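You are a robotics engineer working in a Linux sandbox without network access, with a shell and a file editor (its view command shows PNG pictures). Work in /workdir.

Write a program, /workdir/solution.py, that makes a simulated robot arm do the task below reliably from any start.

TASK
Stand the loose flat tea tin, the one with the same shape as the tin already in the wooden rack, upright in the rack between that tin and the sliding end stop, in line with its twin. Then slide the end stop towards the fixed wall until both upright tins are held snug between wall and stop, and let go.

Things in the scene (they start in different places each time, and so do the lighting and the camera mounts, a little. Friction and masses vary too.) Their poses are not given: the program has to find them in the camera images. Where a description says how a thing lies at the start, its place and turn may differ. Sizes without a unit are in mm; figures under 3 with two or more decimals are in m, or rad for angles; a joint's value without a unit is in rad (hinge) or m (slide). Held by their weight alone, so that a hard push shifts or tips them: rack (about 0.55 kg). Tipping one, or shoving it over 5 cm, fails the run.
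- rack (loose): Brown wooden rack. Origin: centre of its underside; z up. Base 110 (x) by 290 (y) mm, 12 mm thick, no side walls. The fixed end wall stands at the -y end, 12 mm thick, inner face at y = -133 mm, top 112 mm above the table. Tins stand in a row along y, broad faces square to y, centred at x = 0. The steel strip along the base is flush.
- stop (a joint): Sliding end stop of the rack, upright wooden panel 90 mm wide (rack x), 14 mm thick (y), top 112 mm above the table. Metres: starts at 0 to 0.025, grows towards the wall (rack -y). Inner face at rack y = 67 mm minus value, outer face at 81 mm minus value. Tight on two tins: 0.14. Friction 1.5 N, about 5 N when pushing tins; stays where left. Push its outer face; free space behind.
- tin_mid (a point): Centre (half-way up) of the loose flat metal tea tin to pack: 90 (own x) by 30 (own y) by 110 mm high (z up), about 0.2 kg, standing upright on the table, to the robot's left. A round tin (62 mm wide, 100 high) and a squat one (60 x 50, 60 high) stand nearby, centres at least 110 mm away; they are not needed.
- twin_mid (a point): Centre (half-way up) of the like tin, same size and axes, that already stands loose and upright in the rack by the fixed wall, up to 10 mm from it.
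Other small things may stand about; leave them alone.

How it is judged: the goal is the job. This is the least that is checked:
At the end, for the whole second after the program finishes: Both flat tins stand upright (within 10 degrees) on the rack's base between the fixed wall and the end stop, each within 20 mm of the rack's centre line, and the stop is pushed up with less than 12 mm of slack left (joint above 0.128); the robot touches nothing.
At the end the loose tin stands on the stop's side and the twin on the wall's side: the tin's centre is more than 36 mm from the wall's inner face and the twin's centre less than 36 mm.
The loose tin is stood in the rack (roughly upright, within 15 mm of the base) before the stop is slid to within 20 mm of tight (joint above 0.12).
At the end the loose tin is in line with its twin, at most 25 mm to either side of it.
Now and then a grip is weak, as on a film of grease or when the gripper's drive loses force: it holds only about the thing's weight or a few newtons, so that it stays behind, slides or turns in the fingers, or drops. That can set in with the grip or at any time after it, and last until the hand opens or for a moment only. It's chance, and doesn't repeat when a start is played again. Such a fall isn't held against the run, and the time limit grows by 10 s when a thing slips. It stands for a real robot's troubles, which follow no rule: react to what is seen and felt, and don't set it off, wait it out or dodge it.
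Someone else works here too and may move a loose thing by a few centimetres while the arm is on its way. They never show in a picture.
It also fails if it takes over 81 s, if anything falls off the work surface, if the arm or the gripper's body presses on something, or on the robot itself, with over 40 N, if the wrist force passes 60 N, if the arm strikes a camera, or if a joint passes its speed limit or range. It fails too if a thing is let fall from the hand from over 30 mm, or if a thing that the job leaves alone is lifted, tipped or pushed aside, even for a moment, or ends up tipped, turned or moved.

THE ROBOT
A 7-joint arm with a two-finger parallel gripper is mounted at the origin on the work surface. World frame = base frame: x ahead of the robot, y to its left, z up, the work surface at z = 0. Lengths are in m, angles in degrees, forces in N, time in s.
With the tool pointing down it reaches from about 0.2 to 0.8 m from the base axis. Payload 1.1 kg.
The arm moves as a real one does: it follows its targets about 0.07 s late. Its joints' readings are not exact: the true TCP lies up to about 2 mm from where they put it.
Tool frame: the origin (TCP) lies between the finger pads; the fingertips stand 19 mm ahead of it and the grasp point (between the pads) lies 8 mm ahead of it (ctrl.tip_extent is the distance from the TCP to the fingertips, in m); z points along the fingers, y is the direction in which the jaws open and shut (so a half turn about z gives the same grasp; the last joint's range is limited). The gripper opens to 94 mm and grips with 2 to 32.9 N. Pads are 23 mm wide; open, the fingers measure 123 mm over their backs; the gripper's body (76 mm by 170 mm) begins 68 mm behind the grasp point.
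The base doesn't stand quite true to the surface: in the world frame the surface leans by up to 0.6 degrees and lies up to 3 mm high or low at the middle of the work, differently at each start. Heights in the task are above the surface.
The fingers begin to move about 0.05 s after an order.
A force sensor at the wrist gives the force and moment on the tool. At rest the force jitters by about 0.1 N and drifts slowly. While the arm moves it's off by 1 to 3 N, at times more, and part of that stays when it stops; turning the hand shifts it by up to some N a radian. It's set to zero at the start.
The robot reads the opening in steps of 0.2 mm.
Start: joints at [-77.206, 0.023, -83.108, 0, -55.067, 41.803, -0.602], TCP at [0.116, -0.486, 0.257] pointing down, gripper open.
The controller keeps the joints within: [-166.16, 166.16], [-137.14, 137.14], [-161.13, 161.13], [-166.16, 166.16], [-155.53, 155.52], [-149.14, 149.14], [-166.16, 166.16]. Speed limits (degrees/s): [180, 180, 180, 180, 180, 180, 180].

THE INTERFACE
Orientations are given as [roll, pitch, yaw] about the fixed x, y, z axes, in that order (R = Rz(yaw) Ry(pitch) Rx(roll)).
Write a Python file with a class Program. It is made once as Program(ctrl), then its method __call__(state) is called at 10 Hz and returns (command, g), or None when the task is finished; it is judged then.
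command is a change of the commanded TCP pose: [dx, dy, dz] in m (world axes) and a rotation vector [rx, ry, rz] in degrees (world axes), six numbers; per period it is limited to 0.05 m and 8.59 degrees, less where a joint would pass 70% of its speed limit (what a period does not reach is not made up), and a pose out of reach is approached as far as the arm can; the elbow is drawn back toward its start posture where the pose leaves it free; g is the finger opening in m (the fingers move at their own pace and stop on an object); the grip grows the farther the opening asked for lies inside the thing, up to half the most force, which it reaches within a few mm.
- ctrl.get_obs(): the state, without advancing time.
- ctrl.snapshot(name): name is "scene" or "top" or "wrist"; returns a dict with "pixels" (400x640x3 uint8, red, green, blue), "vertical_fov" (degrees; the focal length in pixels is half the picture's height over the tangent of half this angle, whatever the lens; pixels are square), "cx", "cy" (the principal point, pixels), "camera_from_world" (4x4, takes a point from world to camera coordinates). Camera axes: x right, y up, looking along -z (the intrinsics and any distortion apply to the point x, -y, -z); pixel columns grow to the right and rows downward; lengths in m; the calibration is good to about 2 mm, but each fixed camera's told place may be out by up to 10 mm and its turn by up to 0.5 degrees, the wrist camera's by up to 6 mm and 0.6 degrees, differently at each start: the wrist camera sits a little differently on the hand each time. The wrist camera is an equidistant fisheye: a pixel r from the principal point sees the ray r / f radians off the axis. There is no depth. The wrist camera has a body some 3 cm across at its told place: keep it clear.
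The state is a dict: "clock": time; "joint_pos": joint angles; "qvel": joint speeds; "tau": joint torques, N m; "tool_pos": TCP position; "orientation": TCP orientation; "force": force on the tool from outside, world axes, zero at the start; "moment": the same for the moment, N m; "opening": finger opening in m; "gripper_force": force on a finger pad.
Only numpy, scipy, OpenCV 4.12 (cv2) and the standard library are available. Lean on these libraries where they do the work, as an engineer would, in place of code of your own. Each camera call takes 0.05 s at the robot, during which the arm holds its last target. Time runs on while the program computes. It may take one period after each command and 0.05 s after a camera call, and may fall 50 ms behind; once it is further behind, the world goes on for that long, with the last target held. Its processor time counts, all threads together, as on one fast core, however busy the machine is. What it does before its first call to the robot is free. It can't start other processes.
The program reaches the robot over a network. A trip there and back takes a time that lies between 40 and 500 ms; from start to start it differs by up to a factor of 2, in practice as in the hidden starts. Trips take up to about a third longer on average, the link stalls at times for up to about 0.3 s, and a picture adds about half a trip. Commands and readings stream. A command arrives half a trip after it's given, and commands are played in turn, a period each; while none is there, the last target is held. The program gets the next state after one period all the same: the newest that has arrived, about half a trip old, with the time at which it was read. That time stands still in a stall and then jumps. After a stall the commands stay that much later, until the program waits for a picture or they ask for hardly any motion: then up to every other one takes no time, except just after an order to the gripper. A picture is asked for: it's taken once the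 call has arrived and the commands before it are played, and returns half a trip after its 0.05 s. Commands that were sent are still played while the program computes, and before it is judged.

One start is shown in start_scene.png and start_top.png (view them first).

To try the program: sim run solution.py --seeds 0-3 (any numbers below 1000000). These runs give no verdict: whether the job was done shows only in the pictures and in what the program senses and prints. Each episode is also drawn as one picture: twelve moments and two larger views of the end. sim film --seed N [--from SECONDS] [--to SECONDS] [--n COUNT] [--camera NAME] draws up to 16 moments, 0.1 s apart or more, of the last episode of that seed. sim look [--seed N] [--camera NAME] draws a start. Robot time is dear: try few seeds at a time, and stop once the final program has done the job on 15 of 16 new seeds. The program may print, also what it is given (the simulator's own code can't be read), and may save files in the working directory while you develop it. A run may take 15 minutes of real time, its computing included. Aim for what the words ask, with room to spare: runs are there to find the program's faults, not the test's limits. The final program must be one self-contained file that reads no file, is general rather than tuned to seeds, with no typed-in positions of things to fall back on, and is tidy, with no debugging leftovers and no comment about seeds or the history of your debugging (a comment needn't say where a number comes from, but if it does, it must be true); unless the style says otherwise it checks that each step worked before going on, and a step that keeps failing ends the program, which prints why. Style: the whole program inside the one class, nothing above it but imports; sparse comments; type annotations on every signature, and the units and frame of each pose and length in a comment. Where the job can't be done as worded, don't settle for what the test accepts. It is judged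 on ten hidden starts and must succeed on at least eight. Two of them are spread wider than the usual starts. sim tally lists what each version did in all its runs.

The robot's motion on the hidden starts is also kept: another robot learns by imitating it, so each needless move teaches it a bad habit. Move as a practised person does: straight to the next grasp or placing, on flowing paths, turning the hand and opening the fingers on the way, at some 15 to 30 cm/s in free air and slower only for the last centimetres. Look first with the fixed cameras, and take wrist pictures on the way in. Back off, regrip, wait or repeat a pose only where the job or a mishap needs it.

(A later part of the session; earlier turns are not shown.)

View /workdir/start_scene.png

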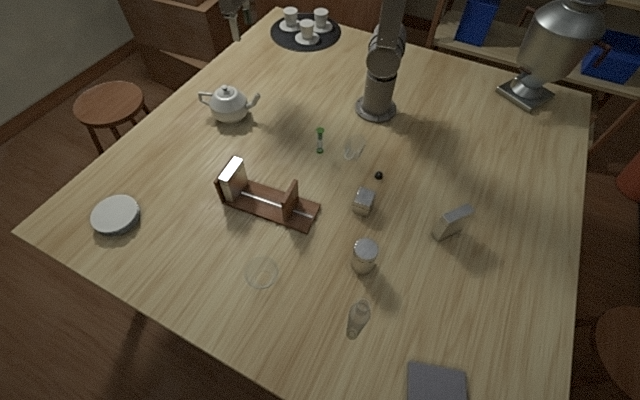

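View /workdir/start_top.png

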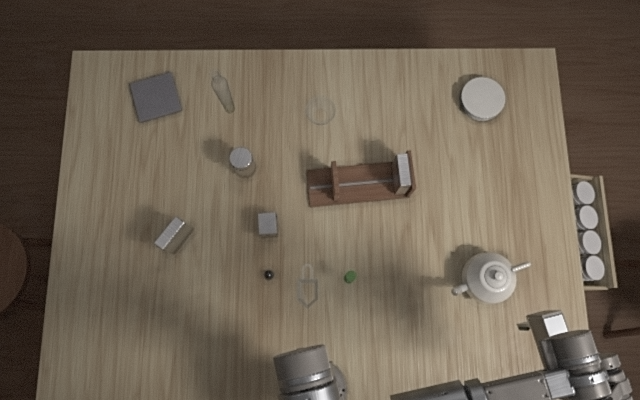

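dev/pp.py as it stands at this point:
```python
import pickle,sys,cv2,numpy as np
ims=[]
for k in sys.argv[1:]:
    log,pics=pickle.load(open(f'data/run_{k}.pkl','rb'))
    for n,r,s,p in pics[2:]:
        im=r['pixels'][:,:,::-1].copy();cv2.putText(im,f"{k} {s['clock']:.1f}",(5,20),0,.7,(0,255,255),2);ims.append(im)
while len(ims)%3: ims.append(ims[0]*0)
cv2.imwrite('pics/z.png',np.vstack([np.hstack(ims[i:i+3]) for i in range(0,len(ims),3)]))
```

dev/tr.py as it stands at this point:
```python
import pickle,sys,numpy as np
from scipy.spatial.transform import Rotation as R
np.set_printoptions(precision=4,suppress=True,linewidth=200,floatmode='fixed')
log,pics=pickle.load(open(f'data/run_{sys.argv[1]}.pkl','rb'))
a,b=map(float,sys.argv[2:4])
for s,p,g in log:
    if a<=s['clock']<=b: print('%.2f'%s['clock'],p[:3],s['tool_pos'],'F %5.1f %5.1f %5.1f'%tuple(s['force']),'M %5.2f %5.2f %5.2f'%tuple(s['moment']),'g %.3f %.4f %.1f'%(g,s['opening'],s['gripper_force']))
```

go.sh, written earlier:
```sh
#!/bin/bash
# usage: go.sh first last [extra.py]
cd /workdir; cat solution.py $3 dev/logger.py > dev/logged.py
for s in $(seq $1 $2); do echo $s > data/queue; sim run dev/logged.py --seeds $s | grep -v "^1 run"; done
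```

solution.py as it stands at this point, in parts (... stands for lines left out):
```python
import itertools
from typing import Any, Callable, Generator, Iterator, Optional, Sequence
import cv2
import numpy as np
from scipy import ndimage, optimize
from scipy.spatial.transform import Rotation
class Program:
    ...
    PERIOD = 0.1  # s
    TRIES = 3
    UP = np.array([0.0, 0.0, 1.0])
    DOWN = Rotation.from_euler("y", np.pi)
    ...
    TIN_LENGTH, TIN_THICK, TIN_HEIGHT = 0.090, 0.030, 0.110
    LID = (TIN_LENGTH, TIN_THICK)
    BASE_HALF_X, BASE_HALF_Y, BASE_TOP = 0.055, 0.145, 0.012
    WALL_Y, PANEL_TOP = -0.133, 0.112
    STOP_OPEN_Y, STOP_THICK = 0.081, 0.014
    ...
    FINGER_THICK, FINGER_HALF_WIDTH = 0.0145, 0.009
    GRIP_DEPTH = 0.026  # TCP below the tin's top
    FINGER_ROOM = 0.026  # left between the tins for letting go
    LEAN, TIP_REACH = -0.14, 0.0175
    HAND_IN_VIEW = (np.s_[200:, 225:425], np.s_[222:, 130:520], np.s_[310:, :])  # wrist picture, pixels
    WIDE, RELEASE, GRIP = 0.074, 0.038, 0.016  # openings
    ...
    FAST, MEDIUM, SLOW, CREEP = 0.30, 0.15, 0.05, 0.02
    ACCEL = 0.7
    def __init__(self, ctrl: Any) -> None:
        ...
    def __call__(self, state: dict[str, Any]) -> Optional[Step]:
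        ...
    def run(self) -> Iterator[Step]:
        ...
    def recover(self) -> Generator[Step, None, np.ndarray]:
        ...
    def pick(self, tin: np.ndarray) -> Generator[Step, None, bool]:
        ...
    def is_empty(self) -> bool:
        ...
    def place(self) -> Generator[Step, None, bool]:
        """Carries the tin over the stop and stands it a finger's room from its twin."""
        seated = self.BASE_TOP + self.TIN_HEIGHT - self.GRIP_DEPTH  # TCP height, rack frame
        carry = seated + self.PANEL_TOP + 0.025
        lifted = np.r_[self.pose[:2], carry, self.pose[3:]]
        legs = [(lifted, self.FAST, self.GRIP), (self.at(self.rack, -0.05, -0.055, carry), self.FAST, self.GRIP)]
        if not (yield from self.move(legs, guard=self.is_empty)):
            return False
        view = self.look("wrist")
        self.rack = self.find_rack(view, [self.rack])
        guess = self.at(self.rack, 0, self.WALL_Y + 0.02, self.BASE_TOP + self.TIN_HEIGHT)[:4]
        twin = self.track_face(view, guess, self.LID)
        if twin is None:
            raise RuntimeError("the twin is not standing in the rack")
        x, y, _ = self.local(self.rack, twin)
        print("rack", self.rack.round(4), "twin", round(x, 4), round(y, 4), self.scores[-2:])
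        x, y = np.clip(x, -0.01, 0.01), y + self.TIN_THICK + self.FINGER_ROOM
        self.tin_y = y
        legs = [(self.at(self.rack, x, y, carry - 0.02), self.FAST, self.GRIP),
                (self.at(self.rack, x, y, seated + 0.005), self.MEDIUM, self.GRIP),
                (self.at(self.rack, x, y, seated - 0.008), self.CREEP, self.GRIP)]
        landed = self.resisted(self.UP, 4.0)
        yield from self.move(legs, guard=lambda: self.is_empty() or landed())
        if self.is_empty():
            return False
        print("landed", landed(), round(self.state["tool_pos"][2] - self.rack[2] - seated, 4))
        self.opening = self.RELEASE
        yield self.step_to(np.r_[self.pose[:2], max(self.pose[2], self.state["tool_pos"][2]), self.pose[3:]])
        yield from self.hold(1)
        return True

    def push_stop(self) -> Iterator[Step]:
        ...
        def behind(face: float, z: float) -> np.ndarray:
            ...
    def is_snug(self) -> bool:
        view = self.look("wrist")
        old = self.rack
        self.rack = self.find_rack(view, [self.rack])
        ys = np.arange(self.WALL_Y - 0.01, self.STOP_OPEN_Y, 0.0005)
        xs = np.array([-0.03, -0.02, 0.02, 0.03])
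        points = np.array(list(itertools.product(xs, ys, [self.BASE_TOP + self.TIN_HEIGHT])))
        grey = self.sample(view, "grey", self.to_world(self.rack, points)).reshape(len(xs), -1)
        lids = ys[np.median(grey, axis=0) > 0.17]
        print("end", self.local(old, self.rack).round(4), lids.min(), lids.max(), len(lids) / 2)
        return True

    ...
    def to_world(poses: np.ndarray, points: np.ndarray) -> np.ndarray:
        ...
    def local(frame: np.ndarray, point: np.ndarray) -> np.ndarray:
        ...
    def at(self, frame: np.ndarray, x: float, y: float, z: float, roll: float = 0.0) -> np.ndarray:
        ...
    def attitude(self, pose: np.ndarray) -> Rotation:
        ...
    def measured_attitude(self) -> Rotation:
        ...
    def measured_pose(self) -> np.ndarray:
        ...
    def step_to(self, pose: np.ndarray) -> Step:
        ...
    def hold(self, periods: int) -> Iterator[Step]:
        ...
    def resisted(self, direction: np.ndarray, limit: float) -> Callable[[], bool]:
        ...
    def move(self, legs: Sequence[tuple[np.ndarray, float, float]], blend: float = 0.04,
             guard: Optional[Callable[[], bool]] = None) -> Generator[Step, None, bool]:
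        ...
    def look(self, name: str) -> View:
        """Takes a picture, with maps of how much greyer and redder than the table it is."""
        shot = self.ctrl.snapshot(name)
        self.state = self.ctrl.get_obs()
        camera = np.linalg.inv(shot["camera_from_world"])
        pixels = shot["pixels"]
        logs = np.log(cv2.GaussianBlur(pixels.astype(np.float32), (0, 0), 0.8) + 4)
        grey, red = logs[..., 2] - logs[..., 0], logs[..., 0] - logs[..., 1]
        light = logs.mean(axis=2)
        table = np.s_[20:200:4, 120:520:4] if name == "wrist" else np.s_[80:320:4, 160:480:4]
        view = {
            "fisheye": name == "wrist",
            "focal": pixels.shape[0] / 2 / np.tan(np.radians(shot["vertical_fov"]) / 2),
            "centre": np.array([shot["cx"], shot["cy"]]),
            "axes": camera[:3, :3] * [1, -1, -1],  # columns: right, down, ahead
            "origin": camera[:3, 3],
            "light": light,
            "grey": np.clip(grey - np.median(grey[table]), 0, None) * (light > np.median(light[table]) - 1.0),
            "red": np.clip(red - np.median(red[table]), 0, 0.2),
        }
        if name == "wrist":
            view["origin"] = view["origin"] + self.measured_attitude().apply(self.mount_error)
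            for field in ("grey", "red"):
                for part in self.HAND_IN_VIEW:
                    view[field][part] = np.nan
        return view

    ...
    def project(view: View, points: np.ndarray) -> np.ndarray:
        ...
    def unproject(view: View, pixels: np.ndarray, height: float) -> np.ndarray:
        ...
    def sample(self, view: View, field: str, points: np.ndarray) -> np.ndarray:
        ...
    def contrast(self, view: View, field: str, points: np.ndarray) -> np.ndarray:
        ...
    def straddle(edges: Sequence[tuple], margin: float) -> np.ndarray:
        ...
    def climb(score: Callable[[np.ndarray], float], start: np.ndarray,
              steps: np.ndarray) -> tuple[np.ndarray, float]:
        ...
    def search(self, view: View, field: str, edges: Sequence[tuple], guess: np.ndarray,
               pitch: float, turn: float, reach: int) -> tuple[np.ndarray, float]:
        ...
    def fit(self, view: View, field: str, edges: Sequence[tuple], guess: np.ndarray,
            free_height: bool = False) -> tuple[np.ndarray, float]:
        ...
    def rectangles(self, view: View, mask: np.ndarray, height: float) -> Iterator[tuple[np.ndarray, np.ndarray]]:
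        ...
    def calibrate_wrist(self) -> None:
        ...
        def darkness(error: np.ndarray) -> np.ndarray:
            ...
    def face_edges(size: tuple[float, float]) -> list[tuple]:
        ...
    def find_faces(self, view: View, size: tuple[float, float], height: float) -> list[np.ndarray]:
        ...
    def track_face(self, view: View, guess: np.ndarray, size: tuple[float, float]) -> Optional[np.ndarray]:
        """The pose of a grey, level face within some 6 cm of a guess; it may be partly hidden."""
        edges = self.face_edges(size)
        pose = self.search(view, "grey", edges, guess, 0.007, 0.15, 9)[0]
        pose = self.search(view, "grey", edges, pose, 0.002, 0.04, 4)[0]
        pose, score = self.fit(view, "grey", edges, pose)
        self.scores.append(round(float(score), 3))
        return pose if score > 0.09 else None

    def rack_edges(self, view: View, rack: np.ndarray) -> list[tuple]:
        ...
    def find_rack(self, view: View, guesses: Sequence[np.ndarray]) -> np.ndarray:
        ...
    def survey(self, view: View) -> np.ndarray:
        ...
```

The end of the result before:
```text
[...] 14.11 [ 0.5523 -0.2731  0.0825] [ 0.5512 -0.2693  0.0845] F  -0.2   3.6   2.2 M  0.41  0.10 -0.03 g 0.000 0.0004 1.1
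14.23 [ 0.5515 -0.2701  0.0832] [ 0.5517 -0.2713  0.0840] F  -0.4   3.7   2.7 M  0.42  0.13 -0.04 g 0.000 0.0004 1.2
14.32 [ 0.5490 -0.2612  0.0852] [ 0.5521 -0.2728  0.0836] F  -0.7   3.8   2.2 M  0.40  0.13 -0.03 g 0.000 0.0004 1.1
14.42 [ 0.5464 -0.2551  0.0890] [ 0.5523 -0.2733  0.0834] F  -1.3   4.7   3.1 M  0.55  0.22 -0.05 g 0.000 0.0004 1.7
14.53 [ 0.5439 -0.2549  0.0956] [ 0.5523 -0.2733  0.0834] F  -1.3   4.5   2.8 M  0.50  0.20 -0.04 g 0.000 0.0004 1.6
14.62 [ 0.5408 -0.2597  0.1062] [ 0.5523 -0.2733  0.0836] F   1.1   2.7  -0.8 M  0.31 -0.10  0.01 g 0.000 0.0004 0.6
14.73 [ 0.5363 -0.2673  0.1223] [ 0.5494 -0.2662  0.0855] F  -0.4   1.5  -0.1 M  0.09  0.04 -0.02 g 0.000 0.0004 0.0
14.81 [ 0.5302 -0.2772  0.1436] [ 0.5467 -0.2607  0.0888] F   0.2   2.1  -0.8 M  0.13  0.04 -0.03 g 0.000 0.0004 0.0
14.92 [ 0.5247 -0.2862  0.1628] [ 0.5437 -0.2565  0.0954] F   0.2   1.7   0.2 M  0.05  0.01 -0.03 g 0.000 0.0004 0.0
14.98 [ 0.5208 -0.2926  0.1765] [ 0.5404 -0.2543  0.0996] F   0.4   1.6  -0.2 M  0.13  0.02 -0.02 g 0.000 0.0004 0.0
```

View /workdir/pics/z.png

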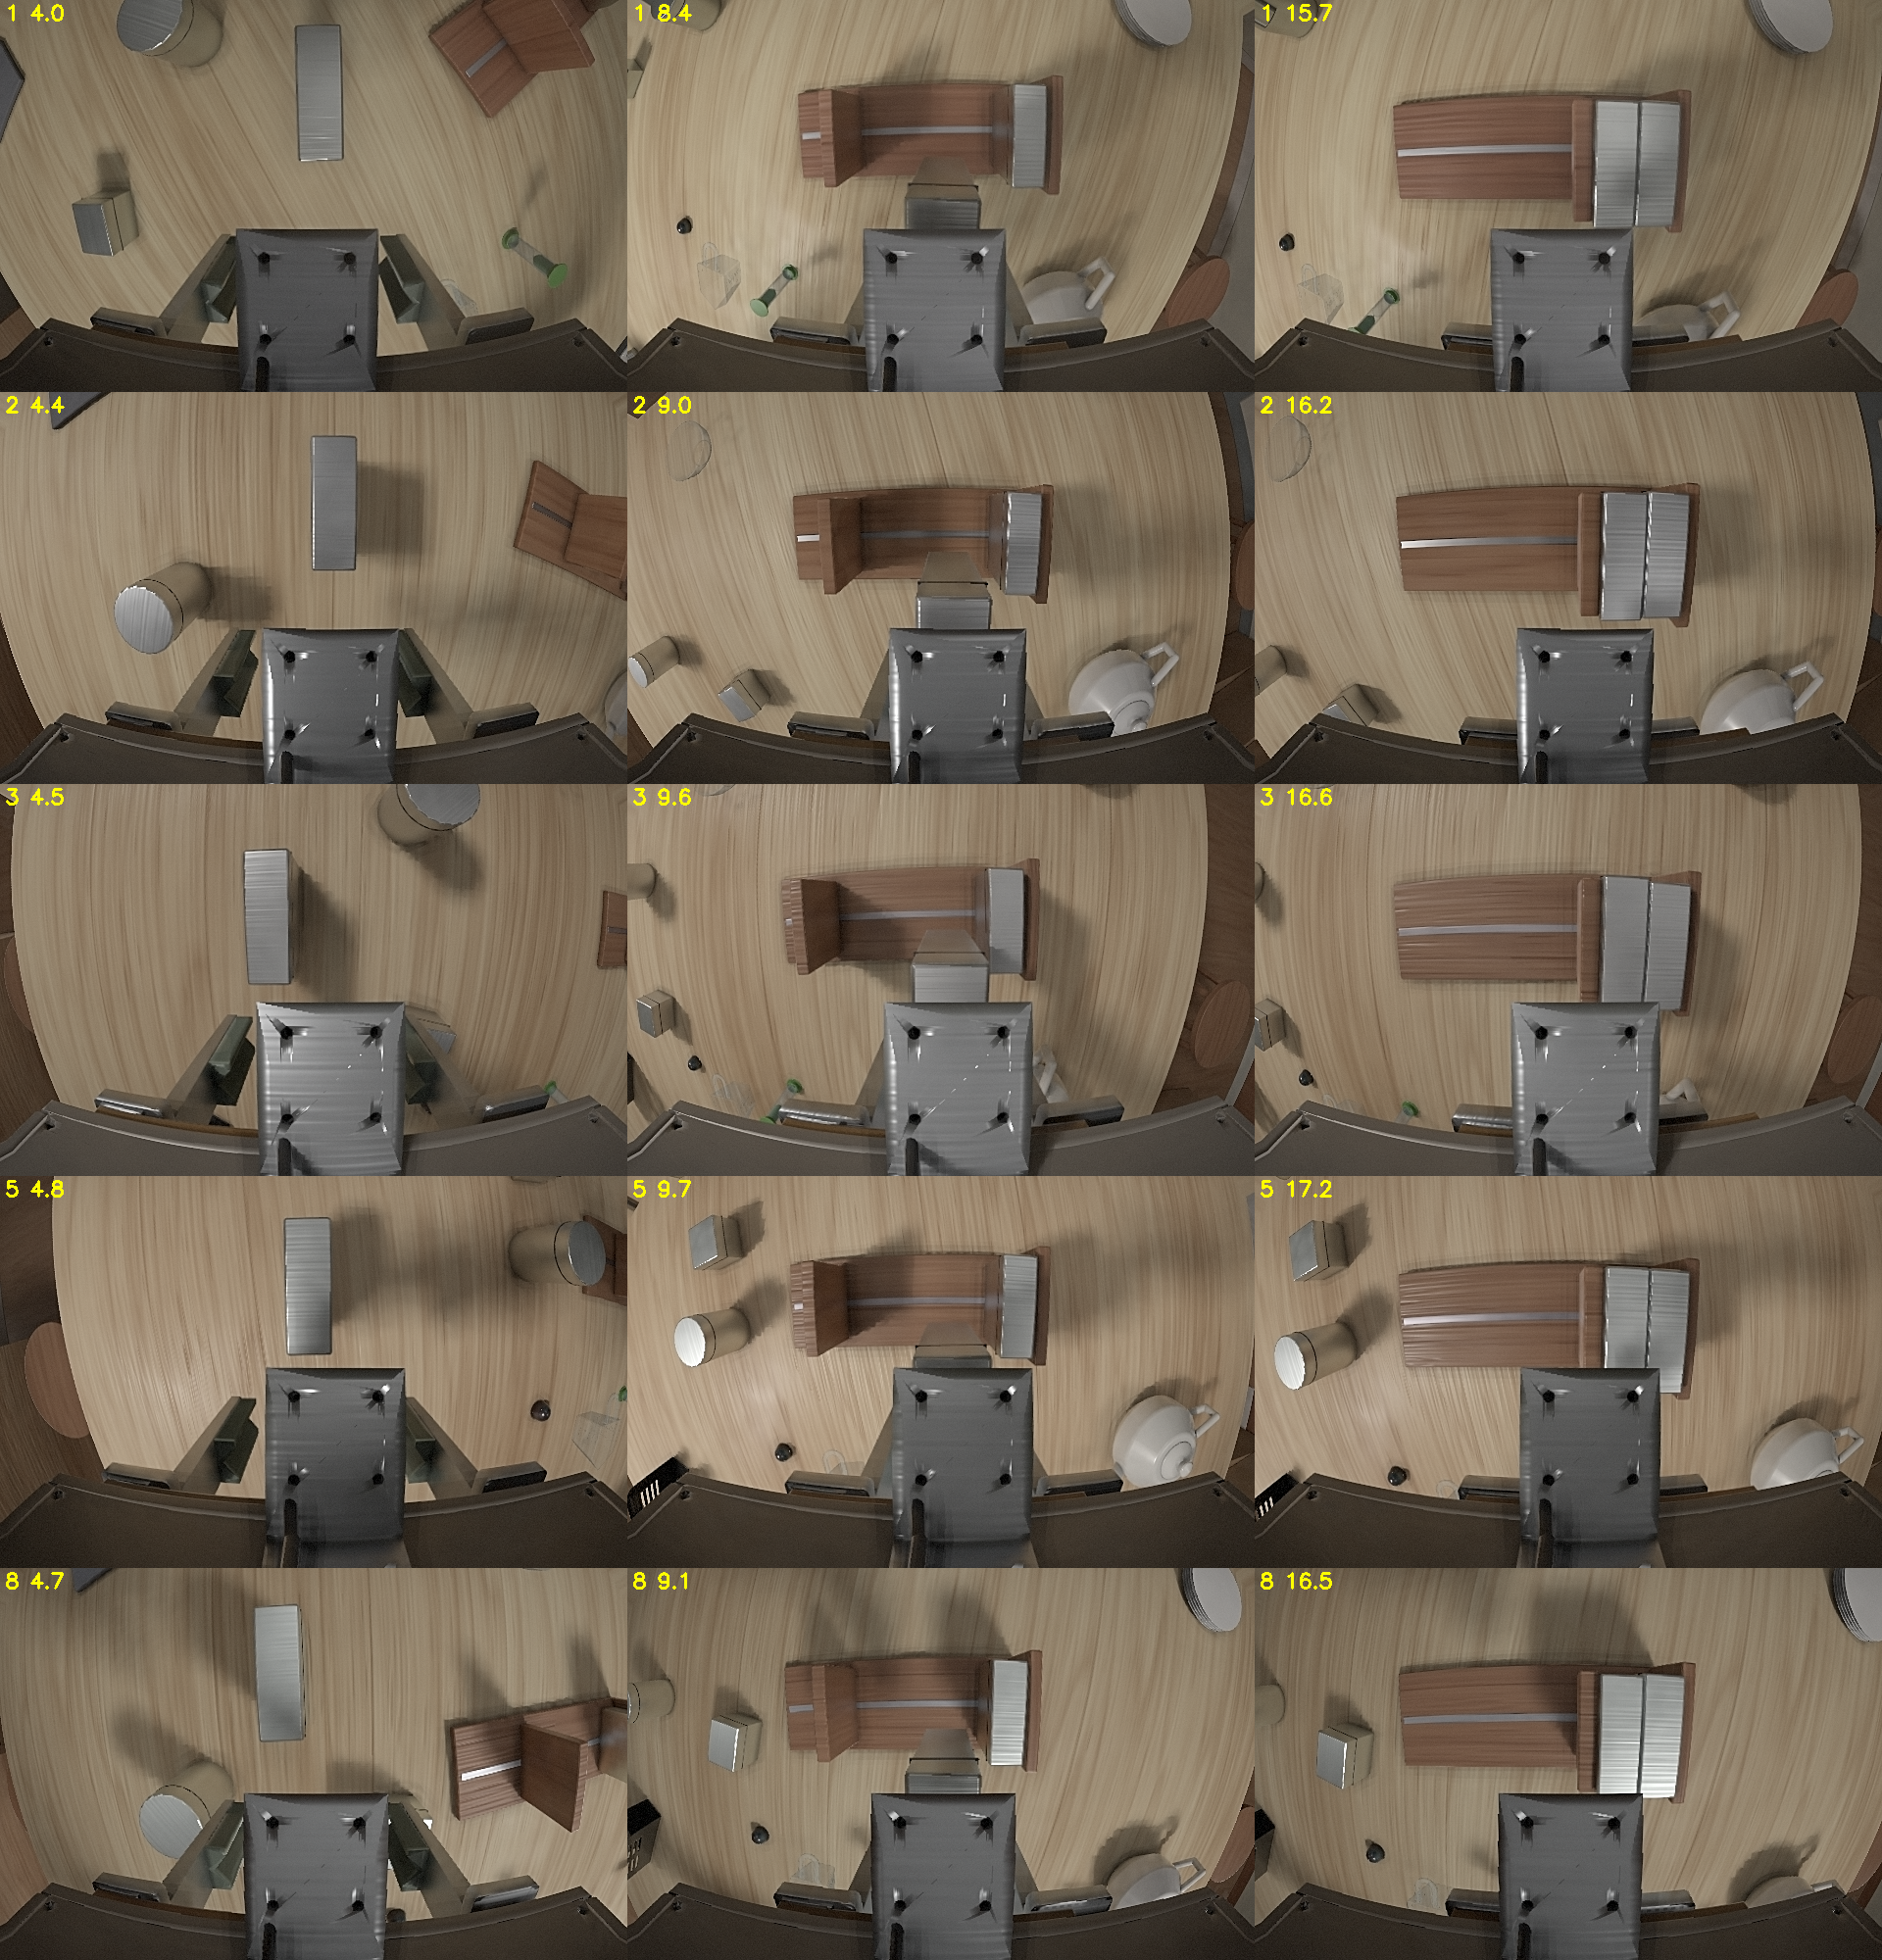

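```bash
cd /workdir; python3 - <<'E'
s=open('solution.py').read()
s=s.replace('''        pose, score = self.fit(view, "grey", edges, pose)
        self.scores''','''        pose, score = self.fit(view, "grey", edges, pose, free_height=True)
        pose[:3] = *self.unproject(view, self.project(view, pose[None, :3]), guess[2])[0], guess[2]
        self.scores''')
s=s.replace("-0.05, -0.055, carry","-0.05, -0.03, carry").replace("[-0.03, -0.02, 0.02, 0.03]","[0.0, 0.01, 0.02, 0.03]").replace("np.median(grey, axis=0)","np.nanmedian(grey, axis=0)").replace("= 0.074,","= 0.070,")
open('solution.py','w').write(s)
E
dev/go.sh 9 22 | grep -v -E "drawn|printed"
```

```text
seed 9: ran (17.47 s, 0.05 s of it while the program computed)
  peaks (forces smoothed over 0.04 s; joint_speed as a share of its limit): {'wrist_N': 13.46, 'joint_speed': 0.36}; upsets: ['tin was moved 22 mm at 3.6 s']
    tin [ 0.4975  0.2297  0.11   -0.8558] [ 0.4718  0.2146  0.11   -0.8321] 0.115
    rack [ 0.5131 -0.1688 -0.0034  0.1716] twin 0.0027 -0.1103 [0.065, 0.164]
    landed True 0.0047
    end [-0.0001 -0.0029  0.0003] -0.1325 -0.07299999999999995 60.0
seed 10: ran (17.44 s, 0.05 s of it while the program computed)
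  peaks (forces smoothed over 0.04 s; joint_speed as a share of its limit): {'wrist_N': 13.72, 'joint_speed': 0.32}
    tin [ 0.4449  0.2388  0.11   -0.1965] [ 0.4463  0.2394  0.11   -0.1914] 0.149
    rack [ 0.568  -0.1627 -0.     -0.2081] twin -0.0021 -0.1123 [0.088, 0.224]
    landed True -0.0022
    end [-0.0002 -0.0022  0.    ] -0.1325 -0.07449999999999996 58.5
seed 11: ran (17.97 s, 0.11 s of it while the program computed)
  peaks (forces smoothed over 0.04 s; joint_speed as a share of its limit): {'wrist_N': 21.08, 'joint_speed': 0.27}
    tin [0.5352 0.2558 0.11   0.1571] [0.5488 0.2592 0.11   0.1547] 0.134
    rack [ 0.4007 -0.2449 -0.0037 -0.2788] twin 0.0009 -0.1159 [0.074, 0.21]
    landed True 0.0063
    end [ 0.0006 -0.006   0.0006] -0.1315 -0.07249999999999995 59.5
seed 12: ran (17.27 s, 0.1 s of it while the program computed)
  peaks (forces smoothed over 0.04 s; joint_speed as a share of its limit): {'wrist_N': 21.54, 'joint_speed': 0.27}
    tin [ 0.6831  0.0614  0.11   -0.3285] [ 0.6839  0.0582  0.11   -0.3147] 0.157
    rack [ 0.4379 -0.1006  0.0031 -0.1934] twin -0.0023 -0.1123 [0.096, 0.211]
    landed True -0.002
    end [ 0.0004 -0.0023  0.0007] -0.1325 -0.07449999999999996 58.5
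seed 13: ran (16.45 s, 0.05 s of it while the program computed)
  peaks (forces smoothed over 0.04 s; joint_speed as a share of its limit): {'wrist_N': 11.99, 'joint_speed': 0.34}; upsets: ['tin was moved 32 mm at 2.7 s']
    tin [ 0.5471  0.1136  0.11   -0.9615] [ 0.5212  0.0821  0.11   -0.9586] 0.132
    rack [ 0.6979 -0.0954 -0.0039 -0.1402] twin 0.0025 -0.1126 [0.052, 0.205]
    landed True 0.0018
    Traceback (most recent call last):
      File "/workdir/dev/logged.py", line 454, in __call__
        try: o=super().__call__(state)
               ~~~~~~~~~~~~~~~~^^^^^^^
      File "/workdir/dev/logged.py", line 58, in __call__
        return next(self.script, None)
      File "/workdir/dev/logged.py", line 76, in run
        if self.is_snug():
           ~~~~~~~~~~~~^^
      File "/workdir/dev/logged.py", line 173, in is_snug
        print("end", self.local(old, self.rack).round(4), lids.min(), lids.max(), len(lids) / 2)
                                                          ~~~~~~~~^^
    ValueError: zero-size array to reduction operation minimum which has no identity
seed 14: ran (18.09 s)
  peaks (forces smoothed over 0.04 s; joint_speed as a share of its limit): {'wrist_N': 10.59, 'joint_speed': 0.34}
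    tin [0.4822 0.4286 0.11   0.02  ] [0.4868 0.4227 0.11   0.0058] 0.137
    rack [ 0.5056 -0.2626 -0.0017  0.2217] twin 0.0001 -0.1117 [0.054, 0.199]
    landed True 0.0055
    end [ 0.0003 -0.0008 -0.0001] -0.1325 -0.07399999999999995 59.0
seed 15: ran (17.35 s, 0.1 s of it while the program computed)
  peaks (forces smoothed over 0.04 s; joint_speed as a share of its limit): {'wrist_N': 22.93, 'joint_speed': 0.32}
    tin [ 0.4575  0.2673  0.11   -0.0912] [ 0.458   0.2644  0.11   -0.0856] 0.149
    rack [ 0.5958 -0.173  -0.0047 -0.2694] twin -0.0005 -0.1122 [0.065, 0.201]
    landed True 0.0067
    end [ 0.0015 -0.0015 -0.0003] -0.133 -0.07549999999999996 58.0
seed 16: ran (17.62 s)
  peaks (forces smoothed over 0.04 s; joint_speed as a share of its limit): {'wrist_N': 14.37, 'joint_speed': 0.3}; upsets: ['tin was moved 20 mm at 3.2 s']
    tin [ 0.5303  0.2958  0.11   -0.8437] [ 0.5564  0.3023  0.11   -0.8356] 0.139
    rack [ 0.6049 -0.1459  0.0045 -0.0931] twin -0.003 -0.1101 [0.084, 0.185]
    landed True -0.0018
    end [ 0.001  -0.0043 -0.0004] -0.1325 -0.07299999999999995 60.0
seed 17: ran (17.06 s)
  peaks (forces smoothed over 0.04 s; joint_speed as a share of its limit): {'wrist_N': 18.91, 'joint_speed': 0.31}
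    tin [ 0.4315  0.104   0.11   -0.5278] [ 0.4439  0.0956  0.11   -0.5267] 0.142
    rack [ 0.581  -0.1685 -0.0015 -0.082 ] twin -0.0027 -0.114 [0.071, 0.207]
    landed True -0.0003
    end [ 0.001  -0.0034 -0.0003] -0.1325 -0.07299999999999995 60.0
seed 18: ran (17.91 s)
  peaks (forces smoothed over 0.04 s; joint_speed as a share of its limit): {'wrist_N': 19.37, 'joint_speed': 0.26}; upsets: ['tin was moved 35 mm at 3.8 s']
    tin [0.5664 0.2502 0.11   0.3185] [0.5935 0.2636 0.11   0.3033] 0.163
    rack [ 0.4238 -0.2232 -0.0025 -0.2532] twin -0.0015 -0.1134 [0.055, 0.234]
    landed True 0.0017
    end [ 0.0004 -0.0042  0.0012] -0.132 -0.07399999999999995 58.5
seed 19: ran (18.22 s)
  peaks (forces smoothed over 0.04 s; joint_speed as a share of its limit): {'wrist_N': 12.94, 'joint_speed': 0.24}
    tin [0.628  0.2781 0.11   0.3071] [0.6245 0.2683 0.11   0.2888] 0.146
    rack [ 0.5278 -0.2175  0.0011 -0.2661] twin 0.0003 -0.1118 [0.077, 0.235]
    landed True -0.003
    end [-0.0003 -0.0033  0.0002] -0.133 -0.07449999999999996 59.0
seed 20: ran (16.77 s, 0.06 s of it while the program computed)
  peaks (forces smoothed over 0.04 s; joint_speed as a share of its limit): {'wrist_N': 13.89, 'joint_speed': 0.3}; upsets: ['tin was moved 26 mm at 3.1 s']
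    tin [ 0.5038  0.2204  0.11   -0.4056] [ 0.4849  0.2459  0.11   -0.4215] 0.123
    rack [ 0.5852 -0.2336 -0.0007  0.0186] twin -0.0029 -0.117 [0.087, 0.196]
    landed True 0.0069
    end [ 0.0007 -0.0023  0.0006] -0.1325 -0.07349999999999995 59.5
seed 21: ran (18.09 s, 0.11 s of it while the program computed)
  peaks (forces smoothed over 0.04 s; joint_speed as a share of its limit): {'wrist_N': 17.56, 'joint_speed': 0.3}
    tin [0.4919 0.2982 0.11   0.2466] [0.4786 0.2898 0.11   0.2484] 0.107
    rack [ 0.6113 -0.2132 -0.0016 -0.2439] twin 0.0044 -0.1133 [0.088, 0.198]
    landed True 0.0037
    end [ 0.0001 -0.0044 -0.0008] -0.132 -0.07299999999999995 59.5
seed 22: ran (15.99 s, 0.06 s of it while the program computed)
  peaks (forces smoothed over 0.04 s; joint_speed as a share of its limit): {'wrist_N': 12.44, 'joint_speed': 0.34}
    tin [ 0.4404  0.0586  0.11   -0.4706] [ 0.4439  0.0643  0.11   -0.4686] 0.16
    rack [ 0.5489 -0.1618 -0.0043  0.1031] twin 0.0035 -0.1099 [0.086, 0.215]
    landed True 0.0051
    end [-0.0004 -0.0025  0.0002] -0.1325 -0.07299999999999995 60.0
```

```bash
cd /workdir; python3 dev/pp.py 13 20 21; python3 dev/tr.py 13 8.5 16 | cut -c1-130 | awk 'NR%2'
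```

View /workdir/pics/z.png

```text
8.59 [ 0.6925 -0.1519  0.1598] [ 0.6888 -0.1490  0.2008] F   1.0  -0.4  -2.2 M -0.07 -0.05 -0.00 g 0.016 0.0299 16.4
8.79 [ 0.6925 -0.1519  0.1306] [ 0.6953 -0.1531  0.1805] F   0.0   0.3  -0.6 M -0.00 -0.02  0.00 g 0.016 0.0299 16.4
9.00 [ 0.6925 -0.1519  0.1034] [ 0.6929 -0.1526  0.1467] F  -0.1   0.1  -1.2 M -0.00  0.01  0.01 g 0.016 0.0299 16.4
9.20 [ 0.6925 -0.1519  0.0953] [ 0.6925 -0.1525  0.1164] F   0.4  -0.1  -2.7 M -0.01  0.01 -0.00 g 0.016 0.0299 16.4
9.40 [ 0.6925 -0.1519  0.0914] [ 0.6918 -0.1523  0.0970] F   0.2   0.0  -2.4 M -0.01  0.01 -0.00 g 0.016 0.0299 16.4
9.60 [ 0.6925 -0.1519  0.0875] [ 0.6930 -0.1526  0.0950] F   0.7  -0.3  -1.0 M -0.01 -0.00  0.00 g 0.016 0.0299 16.4
9.80 [ 0.6925 -0.1519  0.0939] [ 0.6935 -0.1527  0.0939] F  -1.4   0.1   9.5 M  0.04  0.56 -0.00 g 0.038 0.0299 16.4
10.01 [ 0.6925 -0.1519  0.1077] [ 0.6938 -0.1528  0.0932] F   0.5  -0.1  -0.3 M -0.01  0.00  0.00 g 0.038 0.0370 0.0
10.20 [ 0.6925 -0.1518  0.1447] [ 0.6912 -0.1521  0.0933] F   1.0   0.2  -0.5 M -0.00 -0.01 -0.02 g 0.038 0.0380 0.0
10.38 [ 0.6936 -0.1425  0.1662] [ 0.6896 -0.1518  0.1133] F  -0.1  -1.4  -0.3 M -0.01  0.00 -0.00 g 0.000 0.0380 0.0
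10.59 [ 0.6974 -0.1129  0.1691] [ 0.6934 -0.1527  0.1579] F   0.3  -1.6   1.8 M -0.01  0.01 -0.01 g 0.000 0.0380 0.0
10.80 [ 0.7041 -0.0595  0.1678] [ 0.6949 -0.1347  0.1702] F   0.3  -0.4  -0.3 M -0.04  0.03 -0.01 g 0.000 0.0055 0.0
11.00 [ 0.7102 -0.0109  0.1667] [ 0.7018 -0.0921  0.1723] F  -0.5  -1.0  -0.6 M -0.01  0.00  0.00 g 0.000 0.0004 0.0
11.20 [0.7132 0.0124 0.1582] [ 0.7067 -0.0351  0.1742] F   2.4   0.9   0.0 M  0.09 -0.01  0.00 g 0.000 0.0004 0.0
11.40 [0.7137 0.0170 0.1298] [0.7108 0.0027 0.1712] F   1.2   0.1   1.2 M  0.10 -0.01 -0.01 g 0.000 0.0004 0.0
11.60 [0.7122 0.0064 0.1078] [0.7160 0.0166 0.1541] F   0.7   0.5   0.8 M  0.09 -0.03  0.00 g 0.000 0.0004 0.0
11.80 [ 0.7085 -0.0199  0.1017] [0.7131 0.0169 0.1192] F   0.3   0.5  -1.2 M  0.09 -0.02 -0.00 g 0.000 0.0004 0.0
12.00 [ 0.7044 -0.0491  0.0982] [0.7110 0.0044 0.1037] F   1.3  -0.2  -1.5 M  0.09 -0.02 -0.00 g 0.000 0.0004 0.0
12.21 [ 0.7003 -0.0784  0.0947] [ 0.7065 -0.0285  0.0973] F  -1.1   3.5   1.5 M  0.47  0.30 -0.07 g 0.000 0.0004 1.1
12.41 [ 0.6971 -0.1009  0.0913] [ 0.7032 -0.0600  0.0969] F  -1.1   2.7   2.6 M  0.43  0.18 -0.06 g 0.000 0.0004 1.1
12.60 [ 0.6957 -0.1105  0.0892] [ 0.6997 -0.0882  0.0948] F   0.9   2.6   1.6 M  0.36 -0.08 -0.01 g 0.000 0.0004 1.0
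12.80 [ 0.6944 -0.1200  0.0866] [ 0.6964 -0.1058  0.0915] F   1.2   2.0   1.9 M  0.30 -0.09  0.00 g 0.000 0.0004 0.8
13.00 [ 0.6931 -0.1294  0.0839] [ 0.6951 -0.1139  0.0897] F   1.6   2.1   2.4 M  0.38 -0.09  0.01 g 0.000 0.0004 1.0
13.20 [ 0.6923 -0.1349  0.0824] [ 0.6940 -0.1233  0.0879] F   0.3   1.4   2.4 M  0.38  0.01 -0.03 g 0.000 0.0004 1.0
13.40 [ 0.6918 -0.1385  0.0813] [ 0.6931 -0.1323  0.0866] F   0.4   2.4   2.6 M  0.51  0.06 -0.03 g 0.000 0.0004 1.4
13.51 [ 0.6916 -0.1395  0.0811] [ 0.6928 -0.1352  0.0863] F  -0.1   1.9   2.4 M  0.45  0.07 -0.04 g 0.000 0.0004 1.2
13.81 [ 0.6934 -0.1272  0.0838] [ 0.6929 -0.1387  0.0839] F   1.6   4.0   4.3 M  0.66 -0.13  0.02 g 0.000 0.0004 2.1
14.00 [ 0.6912 -0.1194  0.0942] [ 0.6927 -0.1389  0.0826] F   1.3   2.7   3.0 M  0.48 -0.13  0.01 g 0.000 0.0004 1.5
14.20 [ 0.6793 -0.1277  0.1209] [ 0.6918 -0.1322  0.0823] F   0.5   0.5  -0.8 M  0.07 -0.01 -0.01 g 0.000 0.0004 0.0
14.40 [ 0.6611 -0.1405  0.1614] [ 0.6885 -0.1216  0.0938] F   1.4   0.5   0.3 M  0.11 -0.02  0.01 g 0.000 0.0004 0.0
14.59 [ 0.6512 -0.1474  0.1833] [ 0.6770 -0.1259  0.1283] F   2.4  -0.8  -0.8 M  0.05  0.01 -0.02 g 0.000 0.0004 0.0
14.80 [ 0.6500 -0.1482  0.1861] [ 0.6594 -0.1401  0.1695] F   0.7  -0.2   0.1 M -0.01  0.00  0.00 g 0.000 0.0004 0.0
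```

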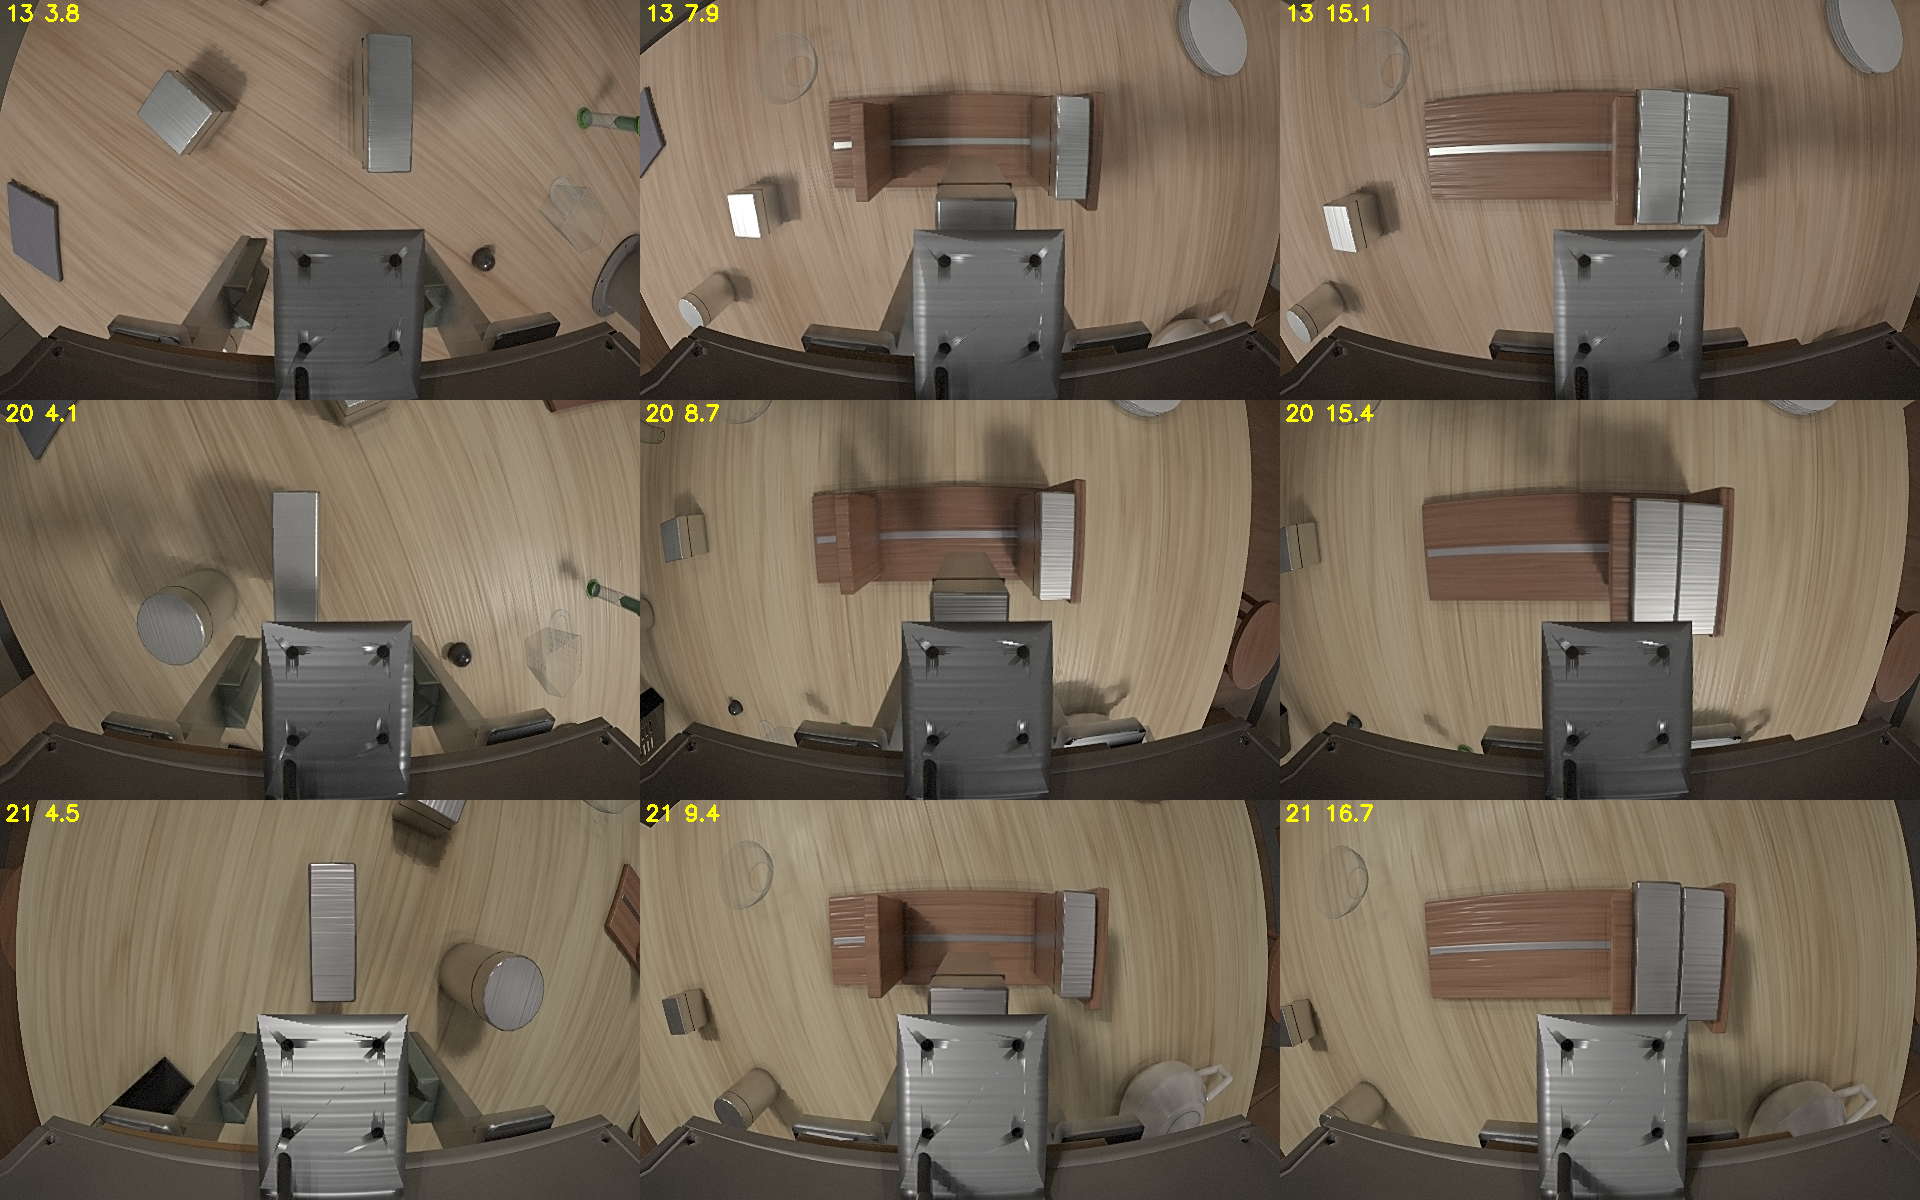

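```bash
cd /workdir; python3 - <<'E'
s=open('solution.py').read()
s=s.replace('''        table = np.s_[20:200:4, 120:520:4] if name == "wrist" else np.s_[80:320:4, 160:480:4]
''','''        window = np.s_[:200:4, 60:580:4] if name == "wrist" else np.s_[80:320:4, 160:480:4]
        low, high = np.percentile(red[window], [20, 55])
        is_table = (red[window] >= low) & (red[window] <= high)
        table_grey, table_red, table_light = (np.median(field[window][is_table]) for field in (grey, red, light))
''').replace("np.median(grey[table])","table_grey").replace("np.median(light[table])","table_light").replace("np.median(red[table])","table_red")
open('solution.py','w').write(s)
E
cat > dev/drop.py <<'E'

_B0 = Program
class Program(_B0):
    """dev only: lets the tin go for a moment some time after the grip"""
    def __init__(self, ctrl):
        super().__init__(ctrl)
        self._t=None; self._n=0
        self._when=int(open('/workdir/data/when').read())
    def __call__(self, state):
        o=super().__call__(state)
        if o is None: return o
        if self._t is None and state['gripper_force']>10: self._t=0
        if self._t is not None:
            self._t+=1
            if self._when<=self._t<self._when+4: return o[0],0.0315
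        return o
E
for p in "30 3" "31 6" "32 9" "33 13" "34 17" "35 21" "36 25" "37 33"; do set -- $p; echo $2 > data/when; dev/go.sh $1 $1 dev/drop.py | grep -E "ran|peaks|Stop"; done
python3 - <<'E'
import pickle,cv2,numpy as np
ims=[]
for k in range(30,38):
    log,pics=pickle.load(open(f'/workdir/data/run_{k}.pkl','rb'))
    ims+=[np.hstack([pics[-3][1]['pixels'][:300,80:560],cv2.resize(pics[-1][1]['pixels'][110:310,170:490],(480,300))])]
cv2.imwrite('/workdir/pics/z.png',np.vstack([np.hstack(ims[i:i+2]) for i in range(0,8,2)])[:,:,::-1])
E
```

View /workdir/pics/z.png

```text
seed 30: ran (9.64 s, 0.12 s of it while the program computed)
  peaks (forces smoothed over 0.04 s; joint_speed as a share of its limit): {'wrist_N': 2.69, 'joint_speed': 0.19}
    Stopped: lost
seed 31: ran (6.24 s)
  peaks (forces smoothed over 0.04 s; joint_speed as a share of its limit): {'wrist_N': 0.89, 'joint_speed': 0.15}
    Stopped: lost
seed 32: ran (10.75 s, 0.05 s of it while the program computed)
  peaks (forces smoothed over 0.04 s; joint_speed as a share of its limit): {'wrist_N': 3.55, 'joint_speed': 0.22}
    Stopped: lost
seed 33: ran (11.11 s)
  peaks (forces smoothed over 0.04 s; joint_speed as a share of its limit): {'wrist_N': 4.19, 'joint_speed': 0.28}; upsets: ['tin was moved 18 mm at 3.4 s']
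    Stopped: lost
seed 34: ran (11.97 s)
  peaks (forces smoothed over 0.04 s; joint_speed as a share of its limit): {'wrist_N': 3.94, 'joint_speed': 0.22}
    Stopped: lost
seed 35: ran (11.76 s, 0.05 s of it while the program computed)
  peaks (forces smoothed over 0.04 s; joint_speed as a share of its limit): {'wrist_N': 3.48, 'joint_speed': 0.24}; upsets: ['tin was moved 22 mm at 3.3 s']
    Stopped: lost
seed 36: ran (12.41 s)
  peaks (forces smoothed over 0.04 s; joint_speed as a share of its limit): {'wrist_N': 3.69, 'joint_speed': 0.23}
    Stopped: lost
seed 37: ran (12.62 s)
  peaks (forces smoothed over 0.04 s; joint_speed as a share of its limit): {'wrist_N': 3.93, 'joint_speed': 0.32}
    Stopped: lost
```

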